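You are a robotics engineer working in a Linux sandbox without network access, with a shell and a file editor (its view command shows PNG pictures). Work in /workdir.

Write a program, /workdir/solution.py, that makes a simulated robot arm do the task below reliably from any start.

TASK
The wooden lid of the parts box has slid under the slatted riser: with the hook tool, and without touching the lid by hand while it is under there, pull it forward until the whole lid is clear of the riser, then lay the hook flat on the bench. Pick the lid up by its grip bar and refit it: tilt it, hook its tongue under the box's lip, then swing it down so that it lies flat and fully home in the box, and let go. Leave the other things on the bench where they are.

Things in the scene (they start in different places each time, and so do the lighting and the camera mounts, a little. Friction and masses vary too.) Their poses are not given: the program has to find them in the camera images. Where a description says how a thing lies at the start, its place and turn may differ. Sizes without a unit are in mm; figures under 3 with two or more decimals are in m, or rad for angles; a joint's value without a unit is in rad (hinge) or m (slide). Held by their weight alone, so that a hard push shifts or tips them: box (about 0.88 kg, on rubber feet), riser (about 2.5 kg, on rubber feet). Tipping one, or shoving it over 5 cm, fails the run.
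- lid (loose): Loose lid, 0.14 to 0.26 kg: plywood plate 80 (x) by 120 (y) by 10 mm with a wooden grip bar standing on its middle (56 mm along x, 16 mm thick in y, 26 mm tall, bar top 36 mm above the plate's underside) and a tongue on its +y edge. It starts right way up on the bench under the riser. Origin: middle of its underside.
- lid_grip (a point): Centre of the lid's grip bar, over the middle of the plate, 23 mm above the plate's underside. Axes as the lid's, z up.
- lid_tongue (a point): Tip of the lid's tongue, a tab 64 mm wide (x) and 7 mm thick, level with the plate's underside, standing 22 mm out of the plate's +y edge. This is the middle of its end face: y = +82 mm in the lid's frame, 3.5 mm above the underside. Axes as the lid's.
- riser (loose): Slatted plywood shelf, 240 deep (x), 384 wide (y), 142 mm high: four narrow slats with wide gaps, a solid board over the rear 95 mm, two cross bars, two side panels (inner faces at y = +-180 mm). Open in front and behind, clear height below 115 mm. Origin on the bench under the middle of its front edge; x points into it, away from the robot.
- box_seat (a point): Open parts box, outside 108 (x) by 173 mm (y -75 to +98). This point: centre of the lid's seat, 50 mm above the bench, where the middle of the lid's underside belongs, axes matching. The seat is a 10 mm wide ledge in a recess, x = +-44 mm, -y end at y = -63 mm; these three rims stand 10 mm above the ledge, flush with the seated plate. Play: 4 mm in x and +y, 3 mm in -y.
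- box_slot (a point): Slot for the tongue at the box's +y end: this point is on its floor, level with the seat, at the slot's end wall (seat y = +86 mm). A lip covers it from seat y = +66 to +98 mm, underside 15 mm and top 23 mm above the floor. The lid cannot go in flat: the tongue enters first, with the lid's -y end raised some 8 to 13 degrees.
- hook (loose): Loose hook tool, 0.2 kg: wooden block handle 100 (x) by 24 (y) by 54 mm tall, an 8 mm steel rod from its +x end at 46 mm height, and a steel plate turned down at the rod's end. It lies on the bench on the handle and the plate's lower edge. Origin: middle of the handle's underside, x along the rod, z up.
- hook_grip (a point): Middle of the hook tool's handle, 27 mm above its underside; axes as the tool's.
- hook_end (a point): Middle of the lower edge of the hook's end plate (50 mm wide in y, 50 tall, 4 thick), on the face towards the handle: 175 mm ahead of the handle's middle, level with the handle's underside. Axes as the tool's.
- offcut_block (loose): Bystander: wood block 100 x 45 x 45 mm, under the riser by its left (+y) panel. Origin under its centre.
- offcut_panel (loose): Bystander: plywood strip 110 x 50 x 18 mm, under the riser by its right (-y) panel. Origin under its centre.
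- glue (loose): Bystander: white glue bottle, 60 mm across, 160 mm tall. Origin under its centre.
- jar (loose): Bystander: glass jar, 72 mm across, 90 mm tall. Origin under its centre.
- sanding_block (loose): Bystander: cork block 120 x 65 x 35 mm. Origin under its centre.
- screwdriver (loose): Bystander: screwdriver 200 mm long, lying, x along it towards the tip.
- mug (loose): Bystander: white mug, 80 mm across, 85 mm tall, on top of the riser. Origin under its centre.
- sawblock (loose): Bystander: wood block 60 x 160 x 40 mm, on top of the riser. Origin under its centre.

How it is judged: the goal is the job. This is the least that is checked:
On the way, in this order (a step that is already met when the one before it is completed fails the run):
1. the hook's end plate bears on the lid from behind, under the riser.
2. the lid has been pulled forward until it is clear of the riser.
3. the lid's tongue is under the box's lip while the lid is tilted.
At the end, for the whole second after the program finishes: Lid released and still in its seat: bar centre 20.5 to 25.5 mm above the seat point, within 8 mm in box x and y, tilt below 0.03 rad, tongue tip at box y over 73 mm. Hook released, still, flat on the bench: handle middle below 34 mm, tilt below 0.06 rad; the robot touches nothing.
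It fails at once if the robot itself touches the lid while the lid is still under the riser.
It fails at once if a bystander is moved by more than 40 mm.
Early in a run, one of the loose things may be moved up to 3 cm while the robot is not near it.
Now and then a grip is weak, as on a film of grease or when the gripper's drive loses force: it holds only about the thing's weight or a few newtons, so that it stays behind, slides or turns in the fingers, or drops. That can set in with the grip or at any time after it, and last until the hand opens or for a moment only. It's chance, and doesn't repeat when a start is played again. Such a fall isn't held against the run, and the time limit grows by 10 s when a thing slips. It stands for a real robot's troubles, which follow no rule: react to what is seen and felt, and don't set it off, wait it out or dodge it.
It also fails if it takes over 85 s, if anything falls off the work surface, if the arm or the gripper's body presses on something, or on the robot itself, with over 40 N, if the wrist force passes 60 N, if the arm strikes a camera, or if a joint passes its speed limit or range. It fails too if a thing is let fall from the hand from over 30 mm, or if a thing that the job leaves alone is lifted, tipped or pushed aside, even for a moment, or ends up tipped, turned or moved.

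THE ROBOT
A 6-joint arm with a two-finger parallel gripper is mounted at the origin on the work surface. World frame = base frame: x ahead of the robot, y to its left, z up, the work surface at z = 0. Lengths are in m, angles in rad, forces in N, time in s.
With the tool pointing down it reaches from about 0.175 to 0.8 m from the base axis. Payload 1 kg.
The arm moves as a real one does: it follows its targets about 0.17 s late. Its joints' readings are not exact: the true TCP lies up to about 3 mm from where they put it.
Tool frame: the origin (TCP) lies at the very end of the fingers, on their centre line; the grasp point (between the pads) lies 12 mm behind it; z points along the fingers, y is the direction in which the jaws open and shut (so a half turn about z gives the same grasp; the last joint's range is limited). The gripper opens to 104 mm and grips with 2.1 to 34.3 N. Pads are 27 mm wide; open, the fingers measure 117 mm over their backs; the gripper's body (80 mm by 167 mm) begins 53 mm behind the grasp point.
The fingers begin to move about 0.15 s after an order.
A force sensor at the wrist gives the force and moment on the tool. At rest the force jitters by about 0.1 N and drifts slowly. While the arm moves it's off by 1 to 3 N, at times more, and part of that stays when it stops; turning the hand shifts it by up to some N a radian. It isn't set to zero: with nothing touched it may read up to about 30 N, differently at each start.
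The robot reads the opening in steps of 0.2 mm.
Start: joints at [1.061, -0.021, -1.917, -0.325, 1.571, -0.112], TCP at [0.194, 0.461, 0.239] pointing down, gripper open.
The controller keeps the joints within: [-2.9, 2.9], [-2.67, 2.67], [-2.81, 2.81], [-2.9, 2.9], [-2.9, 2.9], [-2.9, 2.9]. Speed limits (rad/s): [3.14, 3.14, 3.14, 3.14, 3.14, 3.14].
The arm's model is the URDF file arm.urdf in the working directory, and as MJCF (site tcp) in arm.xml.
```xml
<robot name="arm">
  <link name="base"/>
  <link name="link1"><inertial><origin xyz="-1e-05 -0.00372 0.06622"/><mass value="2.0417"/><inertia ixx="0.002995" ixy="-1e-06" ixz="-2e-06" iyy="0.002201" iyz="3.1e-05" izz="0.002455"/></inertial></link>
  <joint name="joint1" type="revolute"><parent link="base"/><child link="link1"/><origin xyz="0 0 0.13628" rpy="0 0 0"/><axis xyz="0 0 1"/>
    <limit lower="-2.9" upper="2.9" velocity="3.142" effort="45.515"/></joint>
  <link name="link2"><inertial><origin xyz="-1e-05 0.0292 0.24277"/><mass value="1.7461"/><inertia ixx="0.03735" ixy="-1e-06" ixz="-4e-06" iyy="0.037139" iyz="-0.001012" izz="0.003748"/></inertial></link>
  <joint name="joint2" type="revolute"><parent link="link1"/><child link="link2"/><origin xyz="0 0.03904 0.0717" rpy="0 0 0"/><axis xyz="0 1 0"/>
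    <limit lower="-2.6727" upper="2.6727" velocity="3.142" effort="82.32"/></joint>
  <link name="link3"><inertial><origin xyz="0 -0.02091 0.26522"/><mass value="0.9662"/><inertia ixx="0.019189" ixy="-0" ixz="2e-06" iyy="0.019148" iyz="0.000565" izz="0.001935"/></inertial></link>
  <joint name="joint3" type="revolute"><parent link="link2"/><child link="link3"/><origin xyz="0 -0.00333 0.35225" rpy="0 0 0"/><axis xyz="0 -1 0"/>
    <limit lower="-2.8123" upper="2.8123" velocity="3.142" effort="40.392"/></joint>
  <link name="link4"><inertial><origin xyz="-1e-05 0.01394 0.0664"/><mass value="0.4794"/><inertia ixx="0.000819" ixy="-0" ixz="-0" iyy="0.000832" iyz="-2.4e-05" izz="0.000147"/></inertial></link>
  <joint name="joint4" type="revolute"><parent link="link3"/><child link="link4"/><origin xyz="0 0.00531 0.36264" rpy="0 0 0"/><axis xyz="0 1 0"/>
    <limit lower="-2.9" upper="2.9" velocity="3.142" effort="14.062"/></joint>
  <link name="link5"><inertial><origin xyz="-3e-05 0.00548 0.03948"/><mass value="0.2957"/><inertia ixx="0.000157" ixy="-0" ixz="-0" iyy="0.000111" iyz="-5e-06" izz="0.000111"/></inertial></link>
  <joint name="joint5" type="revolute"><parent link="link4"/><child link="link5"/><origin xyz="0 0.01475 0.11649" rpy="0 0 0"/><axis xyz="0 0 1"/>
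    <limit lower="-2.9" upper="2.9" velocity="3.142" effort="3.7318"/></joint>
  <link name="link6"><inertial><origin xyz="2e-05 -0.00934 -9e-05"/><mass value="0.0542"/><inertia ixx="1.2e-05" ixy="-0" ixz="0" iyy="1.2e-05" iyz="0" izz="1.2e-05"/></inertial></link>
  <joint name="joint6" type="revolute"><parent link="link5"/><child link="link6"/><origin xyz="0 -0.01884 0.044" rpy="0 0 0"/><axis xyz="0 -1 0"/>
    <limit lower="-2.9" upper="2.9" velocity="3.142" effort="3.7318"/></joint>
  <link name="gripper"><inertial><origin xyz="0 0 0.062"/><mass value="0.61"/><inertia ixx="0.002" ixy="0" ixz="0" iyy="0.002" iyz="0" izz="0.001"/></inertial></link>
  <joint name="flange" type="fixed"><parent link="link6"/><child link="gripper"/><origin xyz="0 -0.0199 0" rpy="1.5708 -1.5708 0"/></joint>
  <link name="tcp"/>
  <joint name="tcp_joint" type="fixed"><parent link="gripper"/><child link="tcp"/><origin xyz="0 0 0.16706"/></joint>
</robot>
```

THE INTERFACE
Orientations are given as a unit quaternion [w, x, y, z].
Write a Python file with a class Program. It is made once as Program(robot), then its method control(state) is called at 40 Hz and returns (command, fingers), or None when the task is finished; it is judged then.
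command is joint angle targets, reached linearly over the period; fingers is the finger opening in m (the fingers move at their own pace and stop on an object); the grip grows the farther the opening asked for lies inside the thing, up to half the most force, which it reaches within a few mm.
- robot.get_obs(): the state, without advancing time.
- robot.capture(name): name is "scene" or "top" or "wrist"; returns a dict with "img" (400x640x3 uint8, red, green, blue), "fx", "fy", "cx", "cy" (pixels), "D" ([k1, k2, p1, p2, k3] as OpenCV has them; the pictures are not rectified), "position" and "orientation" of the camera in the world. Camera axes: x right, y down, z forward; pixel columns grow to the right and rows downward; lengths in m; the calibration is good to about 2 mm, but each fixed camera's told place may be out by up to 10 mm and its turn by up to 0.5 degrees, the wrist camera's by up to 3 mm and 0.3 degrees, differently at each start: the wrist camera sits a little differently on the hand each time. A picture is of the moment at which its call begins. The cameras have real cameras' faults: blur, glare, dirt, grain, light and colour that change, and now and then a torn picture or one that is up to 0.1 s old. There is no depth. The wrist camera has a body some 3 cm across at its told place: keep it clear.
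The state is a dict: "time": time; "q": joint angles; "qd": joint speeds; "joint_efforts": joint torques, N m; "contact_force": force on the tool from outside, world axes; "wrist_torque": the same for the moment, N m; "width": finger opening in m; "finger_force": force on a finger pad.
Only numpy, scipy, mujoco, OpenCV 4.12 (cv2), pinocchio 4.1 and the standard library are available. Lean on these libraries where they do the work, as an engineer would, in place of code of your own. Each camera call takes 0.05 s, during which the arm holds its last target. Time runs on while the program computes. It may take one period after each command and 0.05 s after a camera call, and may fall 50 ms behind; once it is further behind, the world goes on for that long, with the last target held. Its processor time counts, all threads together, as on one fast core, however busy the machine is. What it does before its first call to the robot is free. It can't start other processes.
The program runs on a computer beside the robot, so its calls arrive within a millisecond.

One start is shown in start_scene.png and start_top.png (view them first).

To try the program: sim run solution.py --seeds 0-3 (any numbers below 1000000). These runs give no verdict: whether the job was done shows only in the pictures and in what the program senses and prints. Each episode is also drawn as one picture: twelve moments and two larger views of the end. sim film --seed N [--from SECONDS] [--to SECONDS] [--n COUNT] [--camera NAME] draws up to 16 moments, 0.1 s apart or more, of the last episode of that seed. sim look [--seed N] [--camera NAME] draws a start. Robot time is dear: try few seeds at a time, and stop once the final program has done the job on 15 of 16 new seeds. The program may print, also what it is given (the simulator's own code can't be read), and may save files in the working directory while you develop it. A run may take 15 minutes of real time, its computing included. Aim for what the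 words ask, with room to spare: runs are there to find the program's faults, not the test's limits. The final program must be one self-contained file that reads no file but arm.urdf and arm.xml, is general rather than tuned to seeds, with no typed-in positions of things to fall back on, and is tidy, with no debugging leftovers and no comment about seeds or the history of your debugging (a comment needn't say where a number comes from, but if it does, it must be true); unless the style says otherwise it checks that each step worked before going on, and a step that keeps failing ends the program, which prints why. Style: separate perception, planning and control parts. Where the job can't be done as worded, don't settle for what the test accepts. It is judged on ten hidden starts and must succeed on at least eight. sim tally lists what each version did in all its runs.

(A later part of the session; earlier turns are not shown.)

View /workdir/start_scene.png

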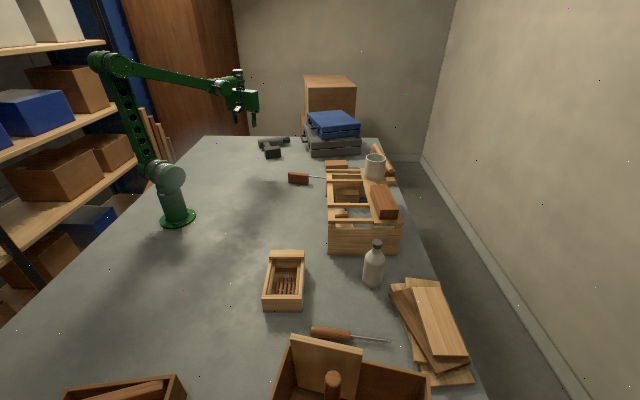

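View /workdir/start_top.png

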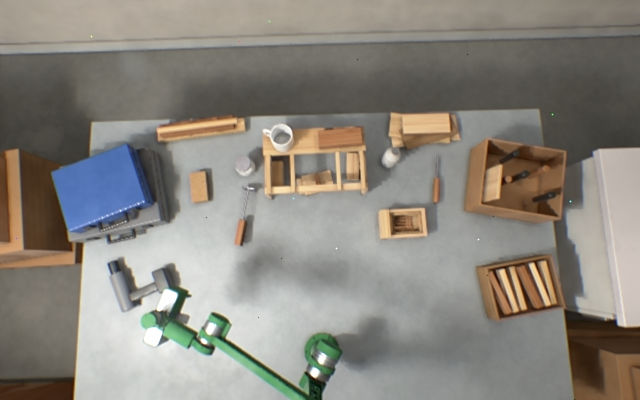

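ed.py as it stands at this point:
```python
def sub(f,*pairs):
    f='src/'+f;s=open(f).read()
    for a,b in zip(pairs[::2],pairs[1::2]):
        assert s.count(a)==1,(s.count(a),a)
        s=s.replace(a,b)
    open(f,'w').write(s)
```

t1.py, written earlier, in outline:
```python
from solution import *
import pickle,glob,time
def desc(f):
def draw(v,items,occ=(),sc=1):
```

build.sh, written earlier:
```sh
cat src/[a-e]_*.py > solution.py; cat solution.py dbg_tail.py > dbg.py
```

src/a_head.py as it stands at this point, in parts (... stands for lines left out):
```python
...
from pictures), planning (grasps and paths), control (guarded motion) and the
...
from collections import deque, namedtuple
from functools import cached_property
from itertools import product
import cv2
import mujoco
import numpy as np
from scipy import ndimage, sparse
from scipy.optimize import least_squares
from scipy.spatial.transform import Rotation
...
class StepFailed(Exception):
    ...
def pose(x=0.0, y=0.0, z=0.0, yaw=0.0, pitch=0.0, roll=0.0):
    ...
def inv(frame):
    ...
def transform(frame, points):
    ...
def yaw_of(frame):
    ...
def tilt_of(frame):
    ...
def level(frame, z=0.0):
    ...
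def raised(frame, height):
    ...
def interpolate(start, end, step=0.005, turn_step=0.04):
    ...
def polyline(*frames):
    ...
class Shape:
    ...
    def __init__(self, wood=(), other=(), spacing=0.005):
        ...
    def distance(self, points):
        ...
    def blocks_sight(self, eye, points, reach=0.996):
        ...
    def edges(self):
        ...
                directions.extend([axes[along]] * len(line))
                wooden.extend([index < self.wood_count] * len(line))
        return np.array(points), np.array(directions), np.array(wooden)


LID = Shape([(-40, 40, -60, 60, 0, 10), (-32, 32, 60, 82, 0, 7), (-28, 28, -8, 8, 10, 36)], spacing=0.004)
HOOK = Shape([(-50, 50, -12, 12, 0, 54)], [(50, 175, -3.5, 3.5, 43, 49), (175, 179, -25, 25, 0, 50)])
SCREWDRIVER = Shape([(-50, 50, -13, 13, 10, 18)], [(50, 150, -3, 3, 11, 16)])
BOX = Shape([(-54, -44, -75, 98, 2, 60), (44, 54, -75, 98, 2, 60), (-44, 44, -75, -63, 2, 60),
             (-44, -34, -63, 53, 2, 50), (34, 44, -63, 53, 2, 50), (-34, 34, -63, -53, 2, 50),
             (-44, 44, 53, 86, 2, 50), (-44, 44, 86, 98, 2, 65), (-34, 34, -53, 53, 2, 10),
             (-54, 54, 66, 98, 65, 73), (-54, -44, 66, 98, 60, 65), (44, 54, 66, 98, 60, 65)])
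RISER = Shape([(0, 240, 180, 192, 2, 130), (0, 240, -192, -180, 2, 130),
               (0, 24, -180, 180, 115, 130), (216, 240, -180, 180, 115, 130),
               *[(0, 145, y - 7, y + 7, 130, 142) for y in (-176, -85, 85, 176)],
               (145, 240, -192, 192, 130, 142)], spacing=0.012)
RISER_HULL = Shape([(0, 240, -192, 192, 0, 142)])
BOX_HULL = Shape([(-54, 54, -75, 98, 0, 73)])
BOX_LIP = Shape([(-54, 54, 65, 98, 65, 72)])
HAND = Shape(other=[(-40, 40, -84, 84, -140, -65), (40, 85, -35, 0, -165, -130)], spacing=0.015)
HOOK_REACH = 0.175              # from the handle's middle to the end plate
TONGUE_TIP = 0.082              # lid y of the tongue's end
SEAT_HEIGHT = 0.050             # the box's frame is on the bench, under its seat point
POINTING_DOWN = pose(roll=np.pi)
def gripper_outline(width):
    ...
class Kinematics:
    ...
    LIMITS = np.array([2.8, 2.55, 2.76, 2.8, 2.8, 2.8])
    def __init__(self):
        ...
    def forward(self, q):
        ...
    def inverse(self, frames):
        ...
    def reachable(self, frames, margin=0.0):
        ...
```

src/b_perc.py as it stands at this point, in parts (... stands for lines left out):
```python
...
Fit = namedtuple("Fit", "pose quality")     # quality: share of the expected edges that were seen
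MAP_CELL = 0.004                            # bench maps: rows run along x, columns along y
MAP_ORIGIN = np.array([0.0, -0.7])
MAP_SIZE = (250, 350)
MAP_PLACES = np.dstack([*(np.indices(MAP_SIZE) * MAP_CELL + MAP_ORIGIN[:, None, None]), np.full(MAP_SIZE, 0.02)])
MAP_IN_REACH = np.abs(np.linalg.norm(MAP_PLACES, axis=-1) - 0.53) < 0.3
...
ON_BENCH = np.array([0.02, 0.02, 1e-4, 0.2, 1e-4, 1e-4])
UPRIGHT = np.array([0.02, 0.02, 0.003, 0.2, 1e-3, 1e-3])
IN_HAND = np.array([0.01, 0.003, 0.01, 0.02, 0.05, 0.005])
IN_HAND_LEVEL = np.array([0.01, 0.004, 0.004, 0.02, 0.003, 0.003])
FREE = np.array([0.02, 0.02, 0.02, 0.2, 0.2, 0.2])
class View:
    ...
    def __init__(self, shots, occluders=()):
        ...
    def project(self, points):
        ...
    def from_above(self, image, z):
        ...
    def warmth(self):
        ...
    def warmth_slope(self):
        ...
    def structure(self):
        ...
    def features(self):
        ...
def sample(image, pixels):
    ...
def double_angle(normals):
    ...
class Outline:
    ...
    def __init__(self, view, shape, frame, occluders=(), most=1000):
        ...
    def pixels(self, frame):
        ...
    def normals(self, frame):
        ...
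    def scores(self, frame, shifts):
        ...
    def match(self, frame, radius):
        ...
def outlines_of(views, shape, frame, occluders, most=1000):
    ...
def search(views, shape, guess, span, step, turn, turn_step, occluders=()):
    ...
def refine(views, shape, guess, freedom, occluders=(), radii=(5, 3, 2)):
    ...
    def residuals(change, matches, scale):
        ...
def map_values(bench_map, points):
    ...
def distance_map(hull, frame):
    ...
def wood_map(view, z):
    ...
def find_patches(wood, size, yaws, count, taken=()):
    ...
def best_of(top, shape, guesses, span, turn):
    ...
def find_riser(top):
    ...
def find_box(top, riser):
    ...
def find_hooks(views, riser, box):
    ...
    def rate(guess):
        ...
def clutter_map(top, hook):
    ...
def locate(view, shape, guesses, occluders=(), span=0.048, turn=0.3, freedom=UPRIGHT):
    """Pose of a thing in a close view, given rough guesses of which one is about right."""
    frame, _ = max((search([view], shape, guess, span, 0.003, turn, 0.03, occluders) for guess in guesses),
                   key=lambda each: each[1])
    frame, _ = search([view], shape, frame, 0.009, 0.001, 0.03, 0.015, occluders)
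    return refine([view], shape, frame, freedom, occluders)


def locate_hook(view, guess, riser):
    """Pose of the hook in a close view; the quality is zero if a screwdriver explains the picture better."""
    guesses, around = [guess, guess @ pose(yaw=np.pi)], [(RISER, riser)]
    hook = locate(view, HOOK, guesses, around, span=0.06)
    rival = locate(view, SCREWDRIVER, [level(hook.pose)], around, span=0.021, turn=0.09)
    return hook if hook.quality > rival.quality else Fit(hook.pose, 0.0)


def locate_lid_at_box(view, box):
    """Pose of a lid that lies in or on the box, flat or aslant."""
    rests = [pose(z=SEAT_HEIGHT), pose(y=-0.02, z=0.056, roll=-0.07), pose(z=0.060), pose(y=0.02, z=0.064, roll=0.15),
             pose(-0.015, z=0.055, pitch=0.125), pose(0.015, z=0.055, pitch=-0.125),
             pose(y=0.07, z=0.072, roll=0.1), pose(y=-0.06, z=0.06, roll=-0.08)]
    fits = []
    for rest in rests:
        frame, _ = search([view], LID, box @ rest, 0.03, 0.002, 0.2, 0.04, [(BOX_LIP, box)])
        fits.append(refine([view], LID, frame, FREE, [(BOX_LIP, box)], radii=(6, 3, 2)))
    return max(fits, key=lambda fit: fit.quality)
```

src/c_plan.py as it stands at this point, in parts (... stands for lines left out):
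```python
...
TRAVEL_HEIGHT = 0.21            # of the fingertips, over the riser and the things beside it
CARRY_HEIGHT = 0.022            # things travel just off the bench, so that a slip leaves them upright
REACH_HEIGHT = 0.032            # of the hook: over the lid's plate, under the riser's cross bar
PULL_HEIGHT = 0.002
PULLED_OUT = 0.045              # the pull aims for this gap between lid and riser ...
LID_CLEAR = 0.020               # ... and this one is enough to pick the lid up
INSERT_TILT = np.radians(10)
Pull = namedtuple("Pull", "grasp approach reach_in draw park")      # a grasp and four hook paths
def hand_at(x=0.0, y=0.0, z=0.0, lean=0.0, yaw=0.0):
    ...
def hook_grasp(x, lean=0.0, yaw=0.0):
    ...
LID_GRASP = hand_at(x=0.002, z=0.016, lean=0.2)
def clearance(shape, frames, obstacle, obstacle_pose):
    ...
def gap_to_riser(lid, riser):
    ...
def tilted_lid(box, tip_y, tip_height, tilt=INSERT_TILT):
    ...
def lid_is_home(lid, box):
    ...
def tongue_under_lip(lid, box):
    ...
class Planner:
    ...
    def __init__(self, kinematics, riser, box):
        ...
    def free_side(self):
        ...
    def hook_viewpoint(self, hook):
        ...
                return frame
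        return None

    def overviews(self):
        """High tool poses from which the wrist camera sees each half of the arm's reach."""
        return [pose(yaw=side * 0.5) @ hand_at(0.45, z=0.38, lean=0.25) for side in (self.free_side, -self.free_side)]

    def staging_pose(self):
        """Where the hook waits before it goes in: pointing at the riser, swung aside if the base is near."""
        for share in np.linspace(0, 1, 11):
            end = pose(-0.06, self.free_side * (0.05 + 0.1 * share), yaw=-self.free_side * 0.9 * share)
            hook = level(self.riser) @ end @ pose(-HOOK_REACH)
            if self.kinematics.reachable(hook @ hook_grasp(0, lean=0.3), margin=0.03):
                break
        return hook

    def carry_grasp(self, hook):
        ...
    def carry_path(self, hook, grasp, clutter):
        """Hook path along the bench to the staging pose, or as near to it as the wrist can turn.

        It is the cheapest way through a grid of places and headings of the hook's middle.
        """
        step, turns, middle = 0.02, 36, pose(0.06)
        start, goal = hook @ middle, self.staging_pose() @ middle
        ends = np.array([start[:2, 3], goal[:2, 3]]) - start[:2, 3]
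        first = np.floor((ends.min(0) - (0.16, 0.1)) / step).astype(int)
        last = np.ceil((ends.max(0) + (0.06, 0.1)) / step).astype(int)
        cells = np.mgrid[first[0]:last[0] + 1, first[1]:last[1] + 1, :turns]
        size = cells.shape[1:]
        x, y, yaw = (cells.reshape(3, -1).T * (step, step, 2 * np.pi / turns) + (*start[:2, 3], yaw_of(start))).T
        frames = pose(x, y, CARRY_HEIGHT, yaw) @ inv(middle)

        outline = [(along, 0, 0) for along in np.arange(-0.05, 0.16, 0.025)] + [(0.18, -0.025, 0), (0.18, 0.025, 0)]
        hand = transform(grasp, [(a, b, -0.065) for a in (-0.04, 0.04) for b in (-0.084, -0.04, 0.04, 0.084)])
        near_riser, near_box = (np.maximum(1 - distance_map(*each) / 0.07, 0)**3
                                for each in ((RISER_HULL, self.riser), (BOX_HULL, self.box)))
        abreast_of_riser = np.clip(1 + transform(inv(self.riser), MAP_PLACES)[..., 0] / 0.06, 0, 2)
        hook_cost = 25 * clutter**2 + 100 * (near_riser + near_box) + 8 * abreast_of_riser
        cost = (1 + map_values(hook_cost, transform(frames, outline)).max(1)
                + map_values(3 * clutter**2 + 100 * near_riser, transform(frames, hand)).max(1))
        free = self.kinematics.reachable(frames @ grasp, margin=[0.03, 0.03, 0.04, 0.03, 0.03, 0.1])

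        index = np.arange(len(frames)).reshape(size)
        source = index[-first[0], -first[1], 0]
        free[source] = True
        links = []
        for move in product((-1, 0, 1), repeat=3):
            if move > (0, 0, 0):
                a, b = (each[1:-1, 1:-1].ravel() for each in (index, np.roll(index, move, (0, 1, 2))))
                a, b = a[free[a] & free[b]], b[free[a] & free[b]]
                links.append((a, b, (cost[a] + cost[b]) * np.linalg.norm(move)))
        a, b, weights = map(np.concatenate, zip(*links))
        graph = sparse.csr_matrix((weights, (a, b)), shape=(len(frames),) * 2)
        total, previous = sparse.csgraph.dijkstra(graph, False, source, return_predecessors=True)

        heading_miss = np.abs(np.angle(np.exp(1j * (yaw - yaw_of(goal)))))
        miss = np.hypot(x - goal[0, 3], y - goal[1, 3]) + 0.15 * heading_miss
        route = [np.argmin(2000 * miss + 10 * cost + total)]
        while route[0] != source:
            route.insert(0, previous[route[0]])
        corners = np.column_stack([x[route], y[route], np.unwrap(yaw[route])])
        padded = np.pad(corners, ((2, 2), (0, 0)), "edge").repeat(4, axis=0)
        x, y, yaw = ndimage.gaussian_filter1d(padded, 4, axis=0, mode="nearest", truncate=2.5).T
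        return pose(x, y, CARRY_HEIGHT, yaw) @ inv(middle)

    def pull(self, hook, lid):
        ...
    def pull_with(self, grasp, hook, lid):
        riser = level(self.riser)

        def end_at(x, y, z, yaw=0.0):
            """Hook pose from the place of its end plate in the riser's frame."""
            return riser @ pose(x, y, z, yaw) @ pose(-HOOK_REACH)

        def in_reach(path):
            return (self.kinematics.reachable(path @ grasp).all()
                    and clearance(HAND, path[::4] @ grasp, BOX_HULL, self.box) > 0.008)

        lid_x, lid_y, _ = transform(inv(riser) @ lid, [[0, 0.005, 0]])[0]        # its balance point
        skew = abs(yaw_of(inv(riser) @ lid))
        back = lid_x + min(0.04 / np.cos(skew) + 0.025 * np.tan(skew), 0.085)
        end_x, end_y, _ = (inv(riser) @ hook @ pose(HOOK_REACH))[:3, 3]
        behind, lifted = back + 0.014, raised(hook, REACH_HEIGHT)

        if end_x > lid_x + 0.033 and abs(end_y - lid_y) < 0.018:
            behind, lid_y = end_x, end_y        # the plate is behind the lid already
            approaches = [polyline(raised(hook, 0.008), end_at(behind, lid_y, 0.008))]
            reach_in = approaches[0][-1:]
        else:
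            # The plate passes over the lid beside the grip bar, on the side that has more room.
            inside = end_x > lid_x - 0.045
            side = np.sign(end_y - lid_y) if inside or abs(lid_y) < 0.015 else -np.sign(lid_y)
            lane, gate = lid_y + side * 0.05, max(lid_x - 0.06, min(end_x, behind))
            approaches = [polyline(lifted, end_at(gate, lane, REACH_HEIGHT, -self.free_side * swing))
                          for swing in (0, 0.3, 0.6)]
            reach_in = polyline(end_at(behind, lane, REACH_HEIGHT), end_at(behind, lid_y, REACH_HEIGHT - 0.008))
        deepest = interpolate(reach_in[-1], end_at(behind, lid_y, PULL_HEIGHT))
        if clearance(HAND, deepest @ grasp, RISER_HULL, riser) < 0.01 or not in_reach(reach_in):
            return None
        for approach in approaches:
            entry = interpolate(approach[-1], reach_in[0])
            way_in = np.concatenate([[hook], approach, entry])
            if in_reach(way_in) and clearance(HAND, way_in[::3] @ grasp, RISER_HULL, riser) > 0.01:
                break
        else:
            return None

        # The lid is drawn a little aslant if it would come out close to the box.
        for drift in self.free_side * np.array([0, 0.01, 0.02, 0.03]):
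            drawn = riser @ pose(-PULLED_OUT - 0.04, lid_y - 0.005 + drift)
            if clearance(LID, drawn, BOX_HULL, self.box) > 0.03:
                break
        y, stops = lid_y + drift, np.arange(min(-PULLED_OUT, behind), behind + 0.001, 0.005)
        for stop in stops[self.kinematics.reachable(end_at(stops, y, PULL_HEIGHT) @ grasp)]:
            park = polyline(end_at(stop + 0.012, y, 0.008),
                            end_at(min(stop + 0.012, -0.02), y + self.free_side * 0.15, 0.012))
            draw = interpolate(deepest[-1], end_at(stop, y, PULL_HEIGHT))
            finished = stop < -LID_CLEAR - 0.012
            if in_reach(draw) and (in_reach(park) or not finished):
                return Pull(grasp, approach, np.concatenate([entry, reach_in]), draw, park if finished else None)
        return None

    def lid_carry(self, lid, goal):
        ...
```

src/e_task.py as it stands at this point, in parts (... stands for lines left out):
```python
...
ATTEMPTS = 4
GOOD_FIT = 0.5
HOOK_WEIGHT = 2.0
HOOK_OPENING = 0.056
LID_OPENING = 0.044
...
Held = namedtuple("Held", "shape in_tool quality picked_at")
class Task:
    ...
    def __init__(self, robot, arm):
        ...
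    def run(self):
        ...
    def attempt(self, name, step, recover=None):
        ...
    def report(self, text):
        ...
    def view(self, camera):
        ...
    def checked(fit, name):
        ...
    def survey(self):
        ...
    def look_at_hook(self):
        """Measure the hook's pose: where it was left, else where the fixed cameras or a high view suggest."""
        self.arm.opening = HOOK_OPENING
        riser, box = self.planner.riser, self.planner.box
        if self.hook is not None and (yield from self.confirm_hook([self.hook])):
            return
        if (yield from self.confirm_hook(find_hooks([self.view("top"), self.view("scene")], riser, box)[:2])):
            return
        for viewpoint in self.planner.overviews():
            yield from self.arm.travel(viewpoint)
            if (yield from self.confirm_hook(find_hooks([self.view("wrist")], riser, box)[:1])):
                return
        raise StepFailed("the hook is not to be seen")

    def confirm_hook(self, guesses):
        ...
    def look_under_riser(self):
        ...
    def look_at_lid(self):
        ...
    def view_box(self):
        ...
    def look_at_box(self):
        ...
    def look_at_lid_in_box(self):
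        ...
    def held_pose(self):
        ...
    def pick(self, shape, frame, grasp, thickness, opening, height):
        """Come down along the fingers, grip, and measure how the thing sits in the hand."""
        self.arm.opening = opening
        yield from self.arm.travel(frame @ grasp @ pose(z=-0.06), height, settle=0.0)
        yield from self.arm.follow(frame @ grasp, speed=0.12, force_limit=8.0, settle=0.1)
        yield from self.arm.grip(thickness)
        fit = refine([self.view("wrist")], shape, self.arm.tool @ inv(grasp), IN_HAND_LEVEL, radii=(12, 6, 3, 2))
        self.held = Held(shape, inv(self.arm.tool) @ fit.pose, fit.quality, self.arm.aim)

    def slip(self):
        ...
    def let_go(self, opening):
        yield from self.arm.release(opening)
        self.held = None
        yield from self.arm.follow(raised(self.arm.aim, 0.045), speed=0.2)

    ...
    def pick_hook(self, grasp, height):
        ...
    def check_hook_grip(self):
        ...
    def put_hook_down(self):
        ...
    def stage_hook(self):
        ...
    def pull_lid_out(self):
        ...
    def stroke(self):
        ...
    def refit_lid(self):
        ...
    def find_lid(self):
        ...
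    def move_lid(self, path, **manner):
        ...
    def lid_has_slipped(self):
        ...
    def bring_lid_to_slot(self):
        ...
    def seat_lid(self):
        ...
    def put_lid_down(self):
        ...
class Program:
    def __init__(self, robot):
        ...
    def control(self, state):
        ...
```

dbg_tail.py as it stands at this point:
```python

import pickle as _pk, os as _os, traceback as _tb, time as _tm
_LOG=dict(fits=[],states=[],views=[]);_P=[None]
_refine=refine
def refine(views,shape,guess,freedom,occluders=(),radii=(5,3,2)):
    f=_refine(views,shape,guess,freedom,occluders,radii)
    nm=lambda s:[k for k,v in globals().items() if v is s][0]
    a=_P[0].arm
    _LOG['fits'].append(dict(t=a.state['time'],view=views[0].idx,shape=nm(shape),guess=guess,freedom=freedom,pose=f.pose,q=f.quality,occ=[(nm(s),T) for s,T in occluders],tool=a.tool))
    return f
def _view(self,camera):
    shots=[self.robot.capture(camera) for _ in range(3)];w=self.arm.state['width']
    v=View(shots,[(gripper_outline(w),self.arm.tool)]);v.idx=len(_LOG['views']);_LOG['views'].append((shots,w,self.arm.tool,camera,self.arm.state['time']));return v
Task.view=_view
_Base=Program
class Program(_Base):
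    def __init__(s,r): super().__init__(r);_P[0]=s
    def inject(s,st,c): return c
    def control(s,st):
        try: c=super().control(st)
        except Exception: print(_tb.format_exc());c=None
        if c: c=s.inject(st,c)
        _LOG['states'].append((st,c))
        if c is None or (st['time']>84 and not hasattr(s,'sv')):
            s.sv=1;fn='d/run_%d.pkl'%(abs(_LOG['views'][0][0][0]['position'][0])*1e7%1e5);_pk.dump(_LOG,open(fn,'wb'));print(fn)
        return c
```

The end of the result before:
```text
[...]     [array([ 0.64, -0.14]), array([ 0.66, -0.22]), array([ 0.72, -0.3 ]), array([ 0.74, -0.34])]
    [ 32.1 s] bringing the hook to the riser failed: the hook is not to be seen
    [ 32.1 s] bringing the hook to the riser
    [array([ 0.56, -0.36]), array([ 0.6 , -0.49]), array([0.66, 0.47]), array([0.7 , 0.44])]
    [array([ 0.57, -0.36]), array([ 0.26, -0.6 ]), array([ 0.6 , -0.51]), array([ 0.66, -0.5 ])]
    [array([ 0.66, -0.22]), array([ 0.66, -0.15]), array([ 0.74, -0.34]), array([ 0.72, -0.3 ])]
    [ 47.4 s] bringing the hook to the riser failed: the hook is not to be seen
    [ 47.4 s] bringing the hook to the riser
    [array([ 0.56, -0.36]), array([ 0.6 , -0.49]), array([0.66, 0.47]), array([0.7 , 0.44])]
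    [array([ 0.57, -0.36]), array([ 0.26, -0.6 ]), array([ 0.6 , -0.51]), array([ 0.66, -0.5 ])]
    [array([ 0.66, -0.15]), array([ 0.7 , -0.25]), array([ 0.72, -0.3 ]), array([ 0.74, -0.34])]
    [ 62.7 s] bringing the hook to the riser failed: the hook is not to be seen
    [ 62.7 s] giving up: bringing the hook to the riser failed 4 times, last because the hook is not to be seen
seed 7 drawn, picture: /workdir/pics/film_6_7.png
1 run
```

```bash
cd /workdir; ls -la d; python v.py d/run_28923.pkl 1 29
```

View /workdir/m.png

```text
total 207136
drwxr-xr-x 2 agent agent     4096 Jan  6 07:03 .
drwxr-xr-x 6 agent agent     4096 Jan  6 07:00 ..
-rw-r--r-- 1 agent agent  2305089 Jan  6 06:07 p0.pkl
-rw-r--r-- 1 agent agent 20916692 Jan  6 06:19 p1_604.pkl
-rw-r--r-- 1 agent agent 20942909 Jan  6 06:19 p1_644.pkl
-rw-r--r-- 1 agent agent 65482485 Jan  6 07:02 run_28923.pkl
-rw-r--r-- 1 agent agent 35335891 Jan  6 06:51 run_32737.pkl
-rw-r--r-- 1 agent agent 67108864 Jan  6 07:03 run_41284.pkl
3 4.4 HOOK [ 549.8 -494.6   -0.9] [-159.2   -0.     0. ] q=0.35  d: [ 1.4  0.1 -0.9] [ 0.2 -0.   0. ] w56.0
3 4.4 SCREWDRIVER [ 535.8 -501.6   -0.9] [-160.9    0.     0. ] q=0.55  d: [-0.1 -0.  -0.9] [-0.9  0.   0. ] w56.0
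4 7.4 HOOK [343.4 268.6  -0.4] [-173.1    0.    -0. ] q=0.63  d: [ 0.6  0.3 -0.4] [-0.4  0.  -0. ] w56.0
4 7.4 SCREWDRIVER [332.8 264.3  -0.6] [-174.1   -0.     0. ] q=0.65  d: [-0.3  1.4 -0.6] [-0.2 -0.   0. ] w56.0
6 10.6 HOOK [567.2 417.3   0.3] [174.8   0.    0. ] q=0.52  d: [0.6 1.8 0.3] [0.4 0.  0. ] w56.0
6 10.6 SCREWDRIVER [572.8 415.6  -0. ] [174.7  -0.    0. ] q=0.45  d: [ 3.2  2.  -0. ] [-0.1 -0.   0. ] w56.0
7 16.0 HOOK [629.2 354.3   0. ] [-13.8   0.    0. ] q=0.00  d: [ 0. -0.  0.] [-0.  0.  0.] w56.0
7 16.0 SCREWDRIVER [629.2 354.3   0. ] [-13.8   0.    0. ] q=0.00  d: [0. 0. 0.] [-0.  0.  0.] w56.0
10 19.7 HOOK [ 542.7 -498.    -0.4] [-159.8   -0.     0. ] q=0.37  d: [ 0.6  0.9 -0.4] [-0.4 -0.   0. ] w56.0
10 19.7 SCREWDRIVER [ 535.8 -501.6   -0.9] [-160.9    0.     0. ] q=0.57  d: [ 1.1  0.2 -0.9] [-1.1  0.   0. ] w56.0
11 22.7 HOOK [343.3 268.3  -0.6] [-173.1    0.    -0. ] q=0.54  d: [-0.4 -0.3 -0.6] [-0.3  0.  -0. ] w56.0
11 22.7 SCREWDRIVER [334.8 265.3  -0.6] [-174.   -0.    0.] q=0.65  d: [-0.4  1.1 -0.6] [-0.1 -0.   0. ] w56.0
13 25.9 HOOK [572.  417.2  -0.1] [174.7   0.    0. ] q=0.51  d: [-2.   0.7 -0.1] [-0.1  0.   0. ] w56.0
13 25.9 SCREWDRIVER [574.2 415.8  -0. ] [174.6  -0.    0. ] q=0.45  d: [ 3.7  1.7 -0. ] [-0.1 -0.   0. ] w56.0
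```

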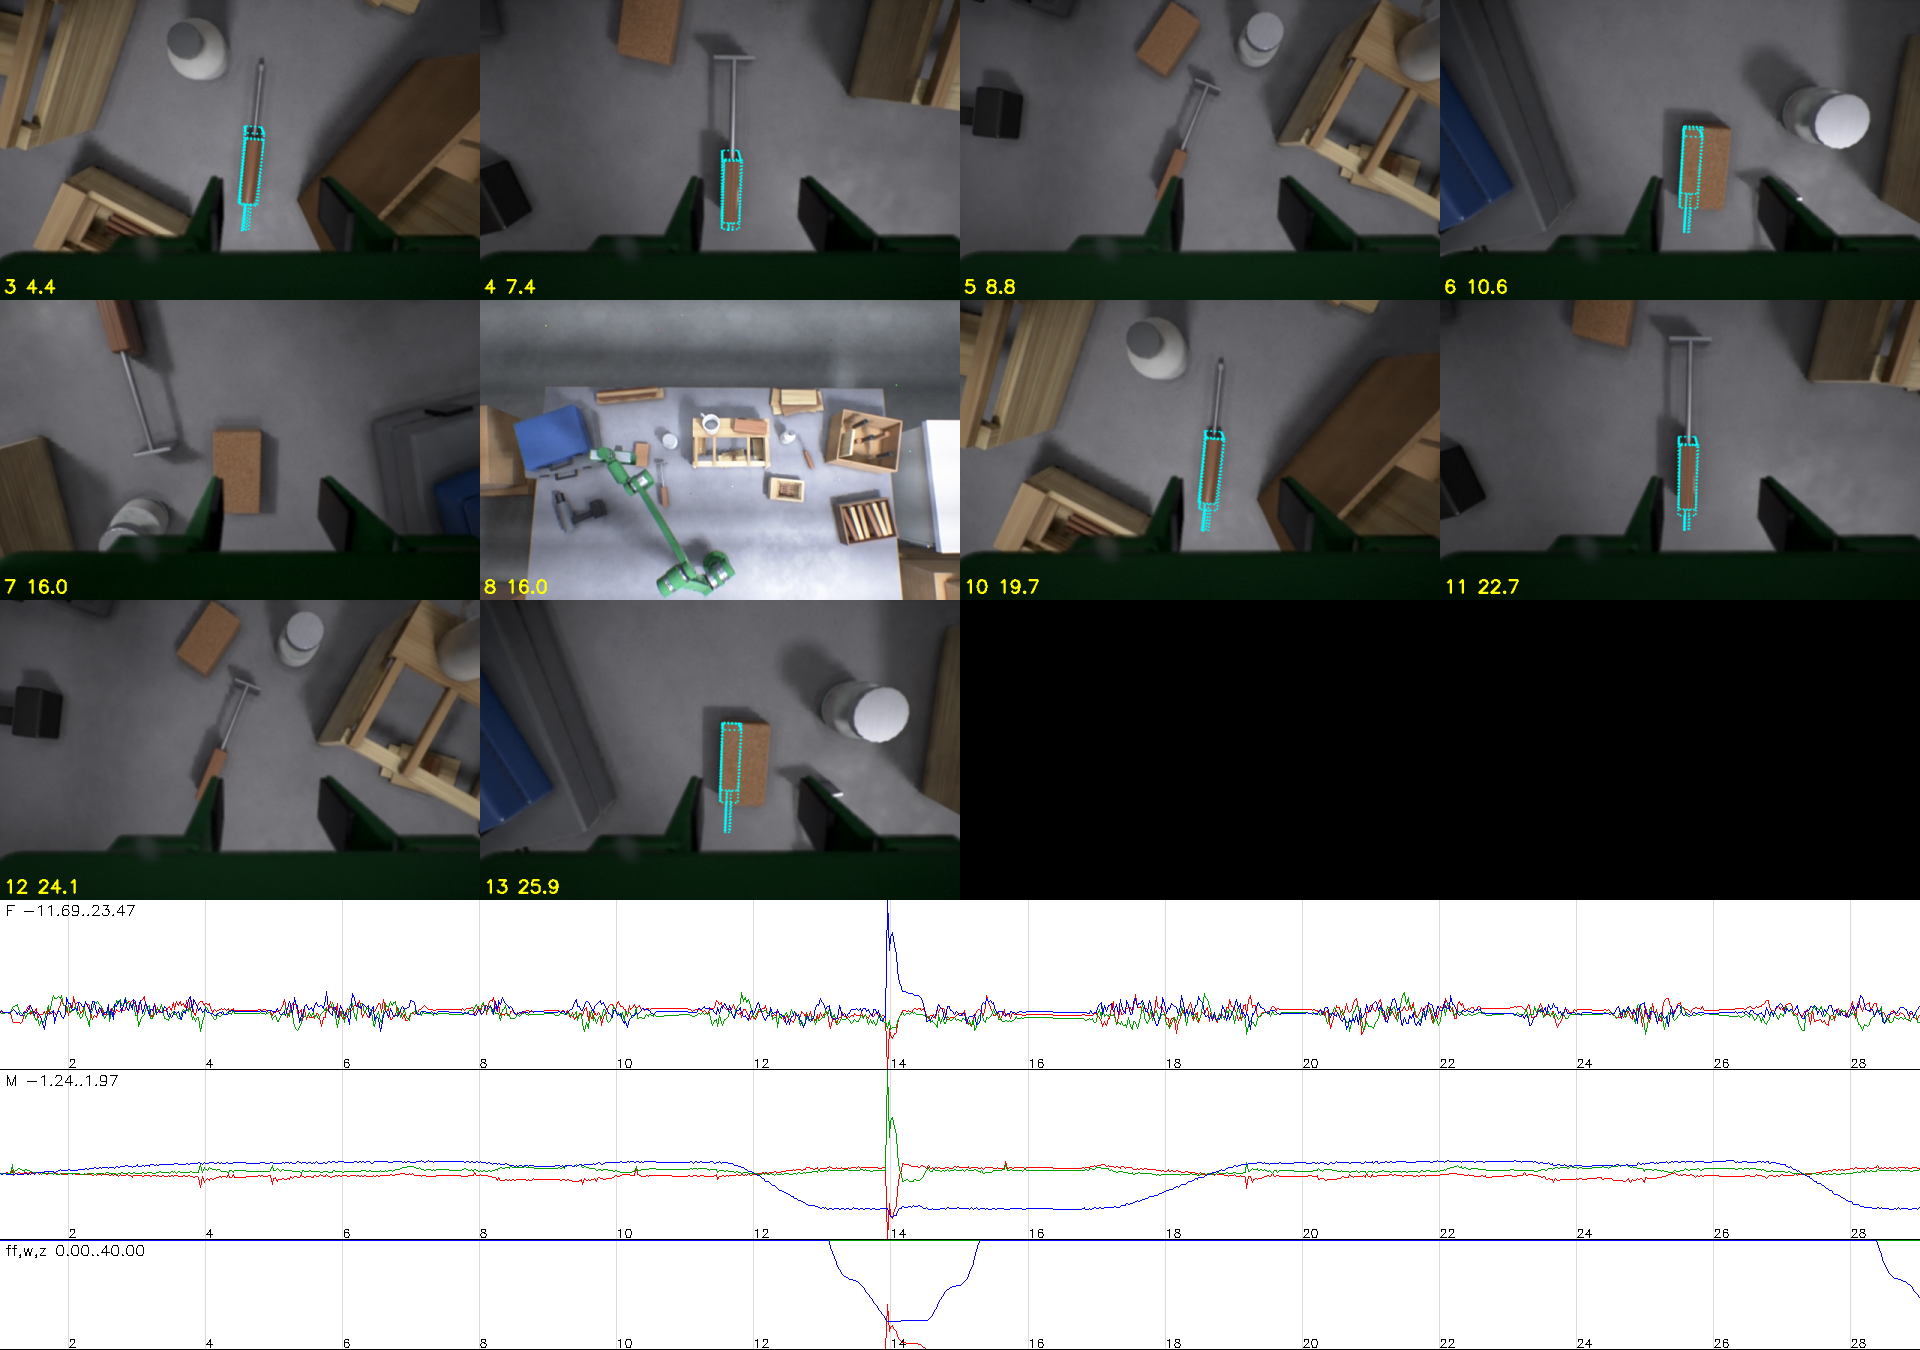

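```bash
cd /workdir; rm d/run_41284.pkl; python - <<'E'
from ed import sub
sub('a_head.py','SCREWDRIVER = Shape([(-50, 50, -13, 13, 10, 18)], [(50, 150, -3, 3, 11, 16)])\n','HOOK_END = Shape(other=[(150, 175, -3.5, 3.5, 46, 47), (175, 179, -25, 25, 46, 50)], spacing=0.003)\n')
s=open('src/b_perc.py').read()
a=s.index('def locate_hook');b=s.index('def locate_lid_at_box')
s=s[:a]+'''def locate_hook(view, guess, riser):
    """Pose of the hook in a close view.  Other things have handles too, so its end plate must be seen."""
    hook = locate(view, HOOK, [guess], [(RISER, riser)], span=0.06)
    under_riser = RISER_HULL.distance((inv(riser) @ hook.pose @ pose(HOOK_REACH))[:3, 3]) < 0.005
    if under_riser or refine([view], HOOK_END, hook.pose, ON_BENCH / 10, radii=(3, 2)).quality > 0.4:
        return hook
    return Fit(hook.pose, 0.0)


'''+s[b:]
open('src/b_perc.py','w').write(s)
sub('c_plan.py','hand_at(0.45, z=0.38, lean=0.25)','hand_at(0.36, z=0.42, lean=0.25)')
sub('e_task.py','''        if (yield from self.confirm_hook(find_hooks([self.view("top"), self.view("scene")], riser, box)[:2])):
            return
''','''        first, second = find_hooks([self.view("top"), self.view("scene")], riser, box)[:2]
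        if (yield from self.confirm_hook([first, second, first @ pose(yaw=np.pi)])):
            return
''','''            if (yield from self.confirm_hook(find_hooks([self.view("wrist")], riser, box)[:1])):
''','''            first = find_hooks([self.view("wrist"), self.view("scene")], riser, box)[0]
            if (yield from self.confirm_hook([first, first @ pose(yaw=np.pi)])):
''')
s=open('dbg_tail.py').read()
s=s.replace("_LOG['views'].append((shots,","a,b,c=(x['img'] for x in shots);_LOG['views'].append(([dict(shots[-1],img=np.clip(a,np.minimum(b,c),np.maximum(b,c)))]*3,")
open('dbg_tail.py','w').write(s)
E
sh build.sh; cat > t5.py <<'E'
from t1 import *
def V(L,i): s,w,tool,cam,t=L['views'][i];return View(s,[(gripper_outline(w),tool)]),tool
for f,ids in (('28923',(3,4,6,7,10,11,13)),('32737',(2,6))):
    L=pickle.load(open(f'd/run_{f}.pkl','rb'));top=V(L,0)[0];R=find_riser(top).pose
    for i in ids:
        v,tool=V(L,i);g=level(tool)@pose(-.06);h=locate(v,HOOK,[g],span=.06);print(f,i,desc(h),refine([v],HOOK_END,h.pose,ON_BENCH/10,radii=(3,2)).quality)
c=pickle.load(open('d/p0.pkl','rb'))['top'];c['img']=cv2.imread('looks/7.png')[...,::-1].copy();v=View([c]*3);R=find_riser(v).pose;B=find_box(v,R).pose;K=Kinematics();P=Planner(K,R,B)
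H=find_hooks([v],R,B)[0];path=P.carry_path(H,P.carry_grasp(H),clutter_map(v,H));print(path[-1][:2,3],P.staging_pose()[:2,3])
E
python t5.py
```

```text
28923 3 [ 543.  -498.2   -0.1] [19.8 -0.  -0. ] q=0.41 0.022727272727272728
28923 4 [344.7 268.9  -0.4] [ 6.9 -0.  -0. ] q=0.69 0.9069767441860465
28923 6 [567.  417.3   0.2] [-5.2 -0.  -0. ] q=0.31 0.0
28923 7 [619.1 356.3   0. ] [163.7  -0.   -0. ] q=0.04 0.0
28923 10 [ 542.8 -498.3   -0.2] [19.7  0.  -0. ] q=0.42 0.023255813953488372
28923 11 [344.7 268.8  -0.2] [ 6.9 -0.   0. ] q=0.75 0.8604651162790697
28923 13 [567.5 417.5   0.1] [-5.4 -0.  -0. ] q=0.31 0.0
32737 2 [515.3 353.9   0.1] [-115.1   -0.     0. ] q=0.82 0.8604651162790697
32737 6 [353.1  65.3  -0.6] [-5.5 -0.  -0. ] q=0.81 0.7558139534883721
[0.2845 0.0433] [0.3679 0.046 ]
```

```bash
cd /workdir; python - <<'E'
from ed import sub
sub('c_plan.py','2000 * miss + 10 * cost + total','8000 * miss + total')
E
sh build.sh; cat > t6.py <<'E'
from t1 import *
from collections import Counter
K=Kinematics();rng=np.random.default_rng(0);U=rng.uniform;C=Counter();tm=0
class A(Arm):
    def __init__(s): s.kinematics=K;s.target=np.array([0,0,-1.9,-.3,1.57,0]);s.all=[]
    def follow(s,frames,speed,turn_speed=1.2,**k):
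        t=s.trajectory(np.reshape(frames,(-1,4,4)),speed,turn_speed);s.target=t[-1];s.all+=[K.forward(q) for q in t[::3]];return;yield
def go(g): list(g)
for n in range(300):
    rx=U(.465,.69);R=pose(rx,U(-.1,.1),0,U(-.07,.07));sd=rng.choice([-1,1]);lid=R@pose(U(.04,.09),U(-.035,.035),0,U(-.28,.28))
    while 1:
        B=pose(U(.34,.55),sd*U(.19,.44),0,U(-.3,.3))
        if clearance(BOX_HULL,B,RISER_HULL,R)>.02 and clearance(BOX_HULL,B,Shape([(-300,0,-100,100,0,50)]),R)>0:break
    P=Planner(K,R@pose(U(-.015,.015),U(-.02,.02)),B);H=P.staging_pose()@pose(U(-.012,.012),U(-.012,.012),0,U(-.1,.1));P.riser=R;a=A();info=(n,R[:2,3],(inv(R)@lid)[:2,3],B[:2,3])
    try:
        go(a.travel(R@hand_at(.05,-.018,TRAVEL_HEIGHT,lean=.25)))
        for k in range(1,5):
            go(a.travel(P.hook_viewpoint(H)));t=time.time();pl=P.pull(H,lid);tm=max(tm,time.time()-t);g=pl.grasp
            go(a.travel(H@g@pose(z=-.06),.16));go(a.follow(H@g,.1))
            for p in (pl.approach,pl.reach_in,pl.draw,pl.park):
                if p is not None: go(a.follow(p@g,.1));H=level(p[-1])
            go(a.follow(H@g,.1));go(a.follow(raised(a.aim,.045),.1))
            lid=level(pl.draw[-1])@pose(.135,-.005);go(a.travel(lid@hand_at(-.035,-.008,.17,lean=.2),.17))
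            if pl.park is not None:break
        go(a.travel(P.hook_viewpoint(H)));go(a.travel(lid@hand_at(-.035,-.008,.17,lean=.2),.17))
        go(a.travel(B@hand_at(-.05,-.006,.135,lean=.2),.135));go(a.travel(lid@LID_GRASP@pose(z=-.06),.135));go(a.follow(lid@LID_GRASP,.1))
        n0=len(a.all);go(a.follow(P.lid_carry(raised(lid,.022),tilted_lid(B,.057,.026))@LID_GRASP,.22));LP=np.array(a.all[n0:])@inv(LID_GRASP)
        go(a.follow(tilted_lid(B,.082,.002)@LID_GRASP,.1))
        c=[clearance(HAND,np.array(a.all),RISER_HULL,R),clearance(gripper_outline(.056),np.array(a.all),RISER_HULL,R),clearance(LID,LP,BOX,B),clearance(LID,LP,RISER_HULL,R),clearance(LID,LP,HOOK,H)]
        if min(c)<.007: print('close',np.round(c,3),info)
        C[k]+=1
    except StepFailed as e: print(e,k,info);C['fail']+=1
print(C,tm)
E
python t6.py > t6.txt; tail -50 t6.txt; wc -l t6.txt
```

```text
close [0.013 0.007 0.01  0.045 0.061] (199, array([ 0.6817, -0.0774]), array([ 0.06  , -0.0094]), array([0.4885, 0.2347]))
the path leaves the arm's reach 1 (200, array([ 0.5699, -0.0326]), array([ 0.0566, -0.0175]), array([0.3567, 0.393 ]))
the path leaves the arm's reach 1 (202, array([0.5337, 0.099 ]), array([0.08  , 0.0101]), array([0.415 , 0.3983]))
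the path leaves the arm's reach 1 (203, array([ 0.5203, -0.0618]), array([0.059 , 0.0008]), array([0.4621, 0.3917]))
the path leaves the arm's reach 1 (205, array([0.5401, 0.0209]), array([0.081 , 0.0258]), array([ 0.4853, -0.2977]))
the path leaves the arm's reach 1 (206, array([ 0.4849, -0.0428]), array([ 0.0884, -0.0041]), array([ 0.3641, -0.2976]))
the path leaves the arm's reach 1 (209, array([0.5679, 0.0018]), array([ 0.0877, -0.0292]), array([ 0.4295, -0.3968]))
close [0.018 0.    0.01  0.045 0.061] (210, array([ 0.6268, -0.028 ]), array([0.0792, 0.0293]), array([0.4874, 0.3181]))
close [0.013 0.007 0.007 0.045 0.052] (214, array([ 0.679 , -0.0976]), array([ 0.0601, -0.033 ]), array([ 0.5385, -0.4173]))
close [0.011 0.005 0.008 0.045 0.052] (219, array([ 0.5464, -0.0571]), array([ 0.0605, -0.0004]), array([ 0.3466, -0.3414]))
close [0.019 0.    0.009 0.045 0.061] (221, array([0.6546, 0.0973]), array([0.0752, 0.0216]), array([0.5171, 0.3772]))
close [0.01  0.003 0.009 0.045 0.061] (227, array([ 0.6838, -0.0735]), array([0.0676, 0.0026]), array([0.3783, 0.3839]))
the path leaves the arm's reach 1 (229, array([ 0.5159, -0.052 ]), array([ 0.0464, -0.0214]), array([ 0.4022, -0.3856]))
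close [0.011 0.    0.01  0.045 0.061] (230, array([ 0.6131, -0.0793]), array([0.0709, 0.026 ]), array([0.4574, 0.2055]))
the path leaves the arm's reach 1 (233, array([0.5858, 0.0146]), array([0.0574, 0.0042]), array([0.4016, 0.2902]))
the path leaves the arm's reach 1 (234, array([0.5572, 0.0192]), array([0.0706, 0.016 ]), array([0.3901, 0.2913]))
close [0.014 0.    0.009 0.045 0.061] (236, array([0.6517, 0.0072]), array([0.0808, 0.004 ]), array([0.3822, 0.4326]))
the path leaves the arm's reach 1 (237, array([ 0.5076, -0.0988]), array([ 0.0719, -0.0136]), array([ 0.3658, -0.3142]))
close [0.019 0.    0.01  0.045 0.061] (242, array([0.6758, 0.0445]), array([ 0.0891, -0.0347]), array([0.4308, 0.361 ]))
the path leaves the arm's reach 1 (245, array([0.4959, 0.0662]), array([0.0829, 0.0097]), array([0.4222, 0.3605]))
the path leaves the arm's reach 1 (247, array([0.5733, 0.0669]), array([0.0791, 0.0349]), array([0.3784, 0.352 ]))
close [0.01  0.    0.009 0.045 0.061] (248, array([0.6216, 0.0218]), array([0.0767, 0.0349]), array([0.5341, 0.3394]))
close [0.019 0.    0.01  0.035 0.061] (250, array([0.5301, 0.0585]), array([0.0706, 0.0057]), array([0.3653, 0.3182]))
close [0.012 0.    0.009 0.045 0.061] (251, array([0.6854, 0.036 ]), array([ 0.072 , -0.0096]), array([0.5386, 0.2599]))
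the path leaves the arm's reach 1 (252, array([ 0.5779, -0.0879]), array([ 0.0761, -0.0326]), array([0.4118, 0.3265]))
the path leaves the arm's reach 1 (253, array([0.5683, 0.0738]), array([ 0.0626, -0.0197]), array([ 0.4132, -0.3845]))
the path leaves the arm's reach 1 (254, array([0.5367, 0.0995]), array([ 0.0572, -0.0029]), array([ 0.4473, -0.2464]))
the path leaves the arm's reach 1 (255, array([ 0.518 , -0.0557]), array([0.0578, 0.0052]), array([0.5349, 0.3963]))
close [0.021 0.    0.007 0.045 0.052] (256, array([0.6565, 0.0684]), array([ 0.0679, -0.0045]), array([ 0.3578, -0.3904]))
the path leaves the arm's reach 1 (257, array([ 0.5654, -0.0291]), array([0.0831, 0.0087]), array([ 0.4752, -0.2249]))
close [0.011 0.004 0.01  0.029 0.061] (259, array([ 0.5397, -0.0643]), array([0.0633, 0.0169]), array([0.4751, 0.2099]))
the path leaves the arm's reach 1 (261, array([ 0.5913, -0.0046]), array([0.0831, 0.0031]), array([0.4507, 0.3678]))
the path leaves the arm's reach 1 (262, array([ 0.501 , -0.0999]), array([0.0851, 0.0284]), array([0.4722, 0.4099]))
close [0.017 0.    0.007 0.045 0.052] (263, array([0.6315, 0.0564]), array([0.0705, 0.0063]), array([ 0.5033, -0.2707]))
close [0.012 0.    0.008 0.045 0.052] (267, array([0.6511, 0.0475]), array([ 0.0758, -0.0252]), array([ 0.3657, -0.3382]))
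the path leaves the arm's reach 1 (269, array([0.5928, 0.0605]), array([ 0.088, -0.019]), array([ 0.3673, -0.2264]))
close [0.012 0.    0.01  0.019 0.052] (271, array([ 0.4683, -0.0808]), array([0.0897, 0.0231]), array([ 0.5354, -0.4139]))
the path leaves the arm's reach 1 (272, array([0.5847, 0.0582]), array([ 0.0825, -0.0287]), array([0.4485, 0.3314]))
close [0.021 0.    0.008 0.045 0.052] (273, array([0.6445, 0.08  ]), array([ 0.0661, -0.0312]), array([ 0.4646, -0.3644]))
close [0.013 0.    0.007 0.028 0.052] (277, array([0.5948, 0.0468]), array([ 0.0862, -0.0067]), array([ 0.5113, -0.2211]))
the path leaves the arm's reach 1 (280, array([ 0.5371, -0.0559]), array([0.0699, 0.0018]), array([ 0.4928, -0.3629]))
close [0.011 0.004 0.009 0.024 0.061] (283, array([0.5691, 0.0399]), array([0.0626, 0.0323]), array([0.5186, 0.344 ]))
close [0.021 0.001 0.009 0.045 0.061] (285, array([ 0.5471, -0.0133]), array([0.0681, 0.0143]), array([0.4097, 0.3918]))
the path leaves the arm's reach 1 (286, array([0.6103, 0.0461]), array([0.0884, 0.0245]), array([0.4544, 0.4292]))
close [0.02  0.    0.007 0.045 0.052] (290, array([0.6345, 0.0792]), array([0.0848, 0.0332]), array([ 0.4065, -0.4246]))
the path leaves the arm's reach 1 (292, array([0.517 , 0.0307]), array([0.0706, 0.021 ]), array([0.3578, 0.3239]))
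the path leaves the arm's reach 1 (294, array([ 0.5149, -0.0303]), array([ 0.0729, -0.0196]), array([0.4007, 0.3183]))
the path leaves the arm's reach 1 (296, array([0.5765, 0.0098]), array([ 0.0721, -0.027 ]), array([0.4386, 0.2804]))
the path leaves the arm's reach 1 (298, array([ 0.5389, -0.084 ]), array([ 0.0824, -0.0149]), array([ 0.4994, -0.4007]))
Counter({1: 186, 'fail': 72, 2: 42}) 0.15001225471496582
147 t6.txt
```

```bash
cd /workdir; python - <<'E'
from ed import sub
sub('c_plan.py','''    def staging_pose(self):''','''    def standoff(self, tool):
        """The tool pose before and after a grasp: above it, with the fingertips out from under the riser."""
        x, y, _ = (inv(self.riser) @ tool)[:3, 3]
        back = max(x + 0.035, 0) if abs(y) < 0.18 else 0
        return pose(*(-back * self.riser[:2, 0]), 0.05) @ tool

    def staging_pose(self):''','RISER_HULL, riser) < 0.01 or','RISER_HULL, riser) < 0.014 or')
sub('e_task.py','frame @ grasp @ pose(z=-0.06), height','self.planner.standoff(frame @ grasp), height','raised(self.arm.aim, 0.045), speed=0.2','self.planner.standoff(self.arm.aim), speed=0.2',
'Come down along the fingers, grip,','Come down on a thing, grip it,','speed=0.12, force_limit=8.0, settle=0.1','speed=0.09, force_limit=7.0, settle=0.1')
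E
sed -i 's/H@g@pose(z=-.06)/P.standoff(H@g)/; s/raised(a.aim,.045)/P.standoff(a.aim)/; s/lid@LID_GRASP@pose(z=-.06)/P.standoff(lid@LID_GRASP)/; s/(.056),np.array(a.all),RISER_HULL/(.056),np.array(a.all),RISER/; s/print(e,k,info)/print(e,e.__traceback__.tb_lineno,k,info)/' t6.py; sh build.sh; python t6.py > t6.txt; tail -40 t6.txt; wc -l t6.txt
```

```text
the path leaves the arm's reach 22 1 (132, array([ 0.494 , -0.0729]), array([ 0.079 , -0.0298]), array([ 0.4196, -0.4067]))
the path leaves the arm's reach 22 1 (144, array([ 0.5196, -0.0013]), array([0.058 , 0.0149]), array([ 0.3685, -0.2002]))
the path leaves the arm's reach 22 1 (145, array([0.4797, 0.0235]), array([ 0.0582, -0.0035]), array([ 0.4358, -0.3545]))
the path leaves the arm's reach 22 1 (153, array([0.5123, 0.0187]), array([0.0815, 0.0294]), array([ 0.356 , -0.3556]))
the path leaves the arm's reach 22 1 (159, array([ 0.4796, -0.0506]), array([0.0668, 0.0143]), array([0.5346, 0.4217]))
the path leaves the arm's reach 22 1 (161, array([ 0.4836, -0.0353]), array([ 0.0831, -0.019 ]), array([0.3982, 0.2616]))
the path leaves the arm's reach 19 1 (162, array([0.605 , 0.0345]), array([ 0.0872, -0.0091]), array([0.4538, 0.2417]))
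the path leaves the arm's reach 23 1 (164, array([0.5777, 0.0738]), array([0.0857, 0.0231]), array([0.5268, 0.3706]))
the path leaves the arm's reach 19 1 (172, array([0.5846, 0.08  ]), array([0.0701, 0.017 ]), array([0.4732, 0.4148]))
the path leaves the arm's reach 22 1 (176, array([0.5282, 0.0462]), array([0.0676, 0.0221]), array([0.4162, 0.2589]))
the path leaves the arm's reach 22 1 (178, array([ 0.5327, -0.073 ]), array([0.0798, 0.0066]), array([ 0.4582, -0.3821]))
the path leaves the arm's reach 22 1 (179, array([ 0.5084, -0.012 ]), array([0.076 , 0.0341]), array([ 0.444 , -0.3685]))
the path leaves the arm's reach 22 1 (181, array([0.4702, 0.0646]), array([0.0725, 0.0055]), array([0.4458, 0.3662]))
the path leaves the arm's reach 22 1 (186, array([0.5151, 0.0391]), array([0.0758, 0.0183]), array([ 0.3728, -0.2866]))
the path leaves the arm's reach 22 1 (196, array([0.5192, 0.0518]), array([ 0.0687, -0.0037]), array([0.3865, 0.3649]))
the path leaves the arm's reach 19 1 (200, array([ 0.5699, -0.0326]), array([ 0.0566, -0.0175]), array([0.3567, 0.393 ]))
the path leaves the arm's reach 22 1 (202, array([0.5337, 0.099 ]), array([0.08  , 0.0101]), array([0.415 , 0.3983]))
the path leaves the arm's reach 22 1 (204, array([0.5049, 0.0058]), array([ 0.0675, -0.0007]), array([0.3513, 0.3924]))
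the path leaves the arm's reach 22 1 (206, array([ 0.4849, -0.0428]), array([ 0.0884, -0.0041]), array([ 0.3641, -0.2976]))
the path leaves the arm's reach 22 1 (208, array([0.4728, 0.0256]), array([ 0.0654, -0.0311]), array([ 0.4611, -0.4087]))
the path leaves the arm's reach 19 1 (209, array([0.5679, 0.0018]), array([ 0.0877, -0.0292]), array([ 0.4295, -0.3968]))
the path leaves the arm's reach 22 1 (228, array([0.5114, 0.0051]), array([0.0518, 0.0168]), array([0.381 , 0.3682]))
the path leaves the arm's reach 23 1 (229, array([ 0.5159, -0.052 ]), array([ 0.0464, -0.0214]), array([ 0.4022, -0.3856]))
the path leaves the arm's reach 22 1 (232, array([ 0.5081, -0.0961]), array([ 0.0807, -0.015 ]), array([ 0.3793, -0.3036]))
the path leaves the arm's reach 22 1 (237, array([ 0.5076, -0.0988]), array([ 0.0719, -0.0136]), array([ 0.3658, -0.3142]))
the path leaves the arm's reach 22 1 (241, array([0.4862, 0.0543]), array([ 0.0802, -0.034 ]), array([0.4264, 0.4324]))
the path leaves the arm's reach 22 1 (244, array([0.4853, 0.0441]), array([ 0.0699, -0.0155]), array([0.3462, 0.2579]))
the path leaves the arm's reach 22 1 (245, array([0.4959, 0.0662]), array([0.0829, 0.0097]), array([0.4222, 0.3605]))
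the path leaves the arm's reach 23 1 (247, array([0.5733, 0.0669]), array([0.0791, 0.0349]), array([0.3784, 0.352 ]))
close [0.024 0.    0.009 0.013 0.061] (255, array([ 0.518 , -0.0557]), array([0.0578, 0.0052]), array([0.5349, 0.3963]))
the path leaves the arm's reach 22 1 (262, array([ 0.501 , -0.0999]), array([0.0851, 0.0284]), array([0.4722, 0.4099]))
close [0.023 0.    0.01  0.019 0.052] (271, array([ 0.4683, -0.0808]), array([0.0897, 0.0231]), array([ 0.5354, -0.4139]))
the path leaves the arm's reach 22 1 (275, array([0.5039, 0.01  ]), array([0.0568, 0.0348]), array([0.3582, 0.3555]))
the path leaves the arm's reach 22 1 (278, array([0.4972, 0.0729]), array([0.0527, 0.0066]), array([ 0.3774, -0.2652]))
the path leaves the arm's reach 22 1 (292, array([0.517 , 0.0307]), array([0.0706, 0.021 ]), array([0.3578, 0.3239]))
the path leaves the arm's reach 22 1 (293, array([0.5107, 0.0193]), array([0.0877, 0.0041]), array([ 0.3929, -0.4373]))
the path leaves the arm's reach 22 1 (294, array([ 0.5149, -0.0303]), array([ 0.0729, -0.0196]), array([0.4007, 0.3183]))
the path leaves the arm's reach 23 1 (298, array([ 0.5389, -0.084 ]), array([ 0.0824, -0.0149]), array([ 0.4994, -0.4007]))
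the path leaves the arm's reach 22 1 (299, array([0.5062, 0.0095]), array([0.0592, 0.0056]), array([ 0.3625, -0.4248]))
Counter({1: 208, 'fail': 67, 2: 24, 3: 1}) 0.18403911590576172
75 t6.txt
```

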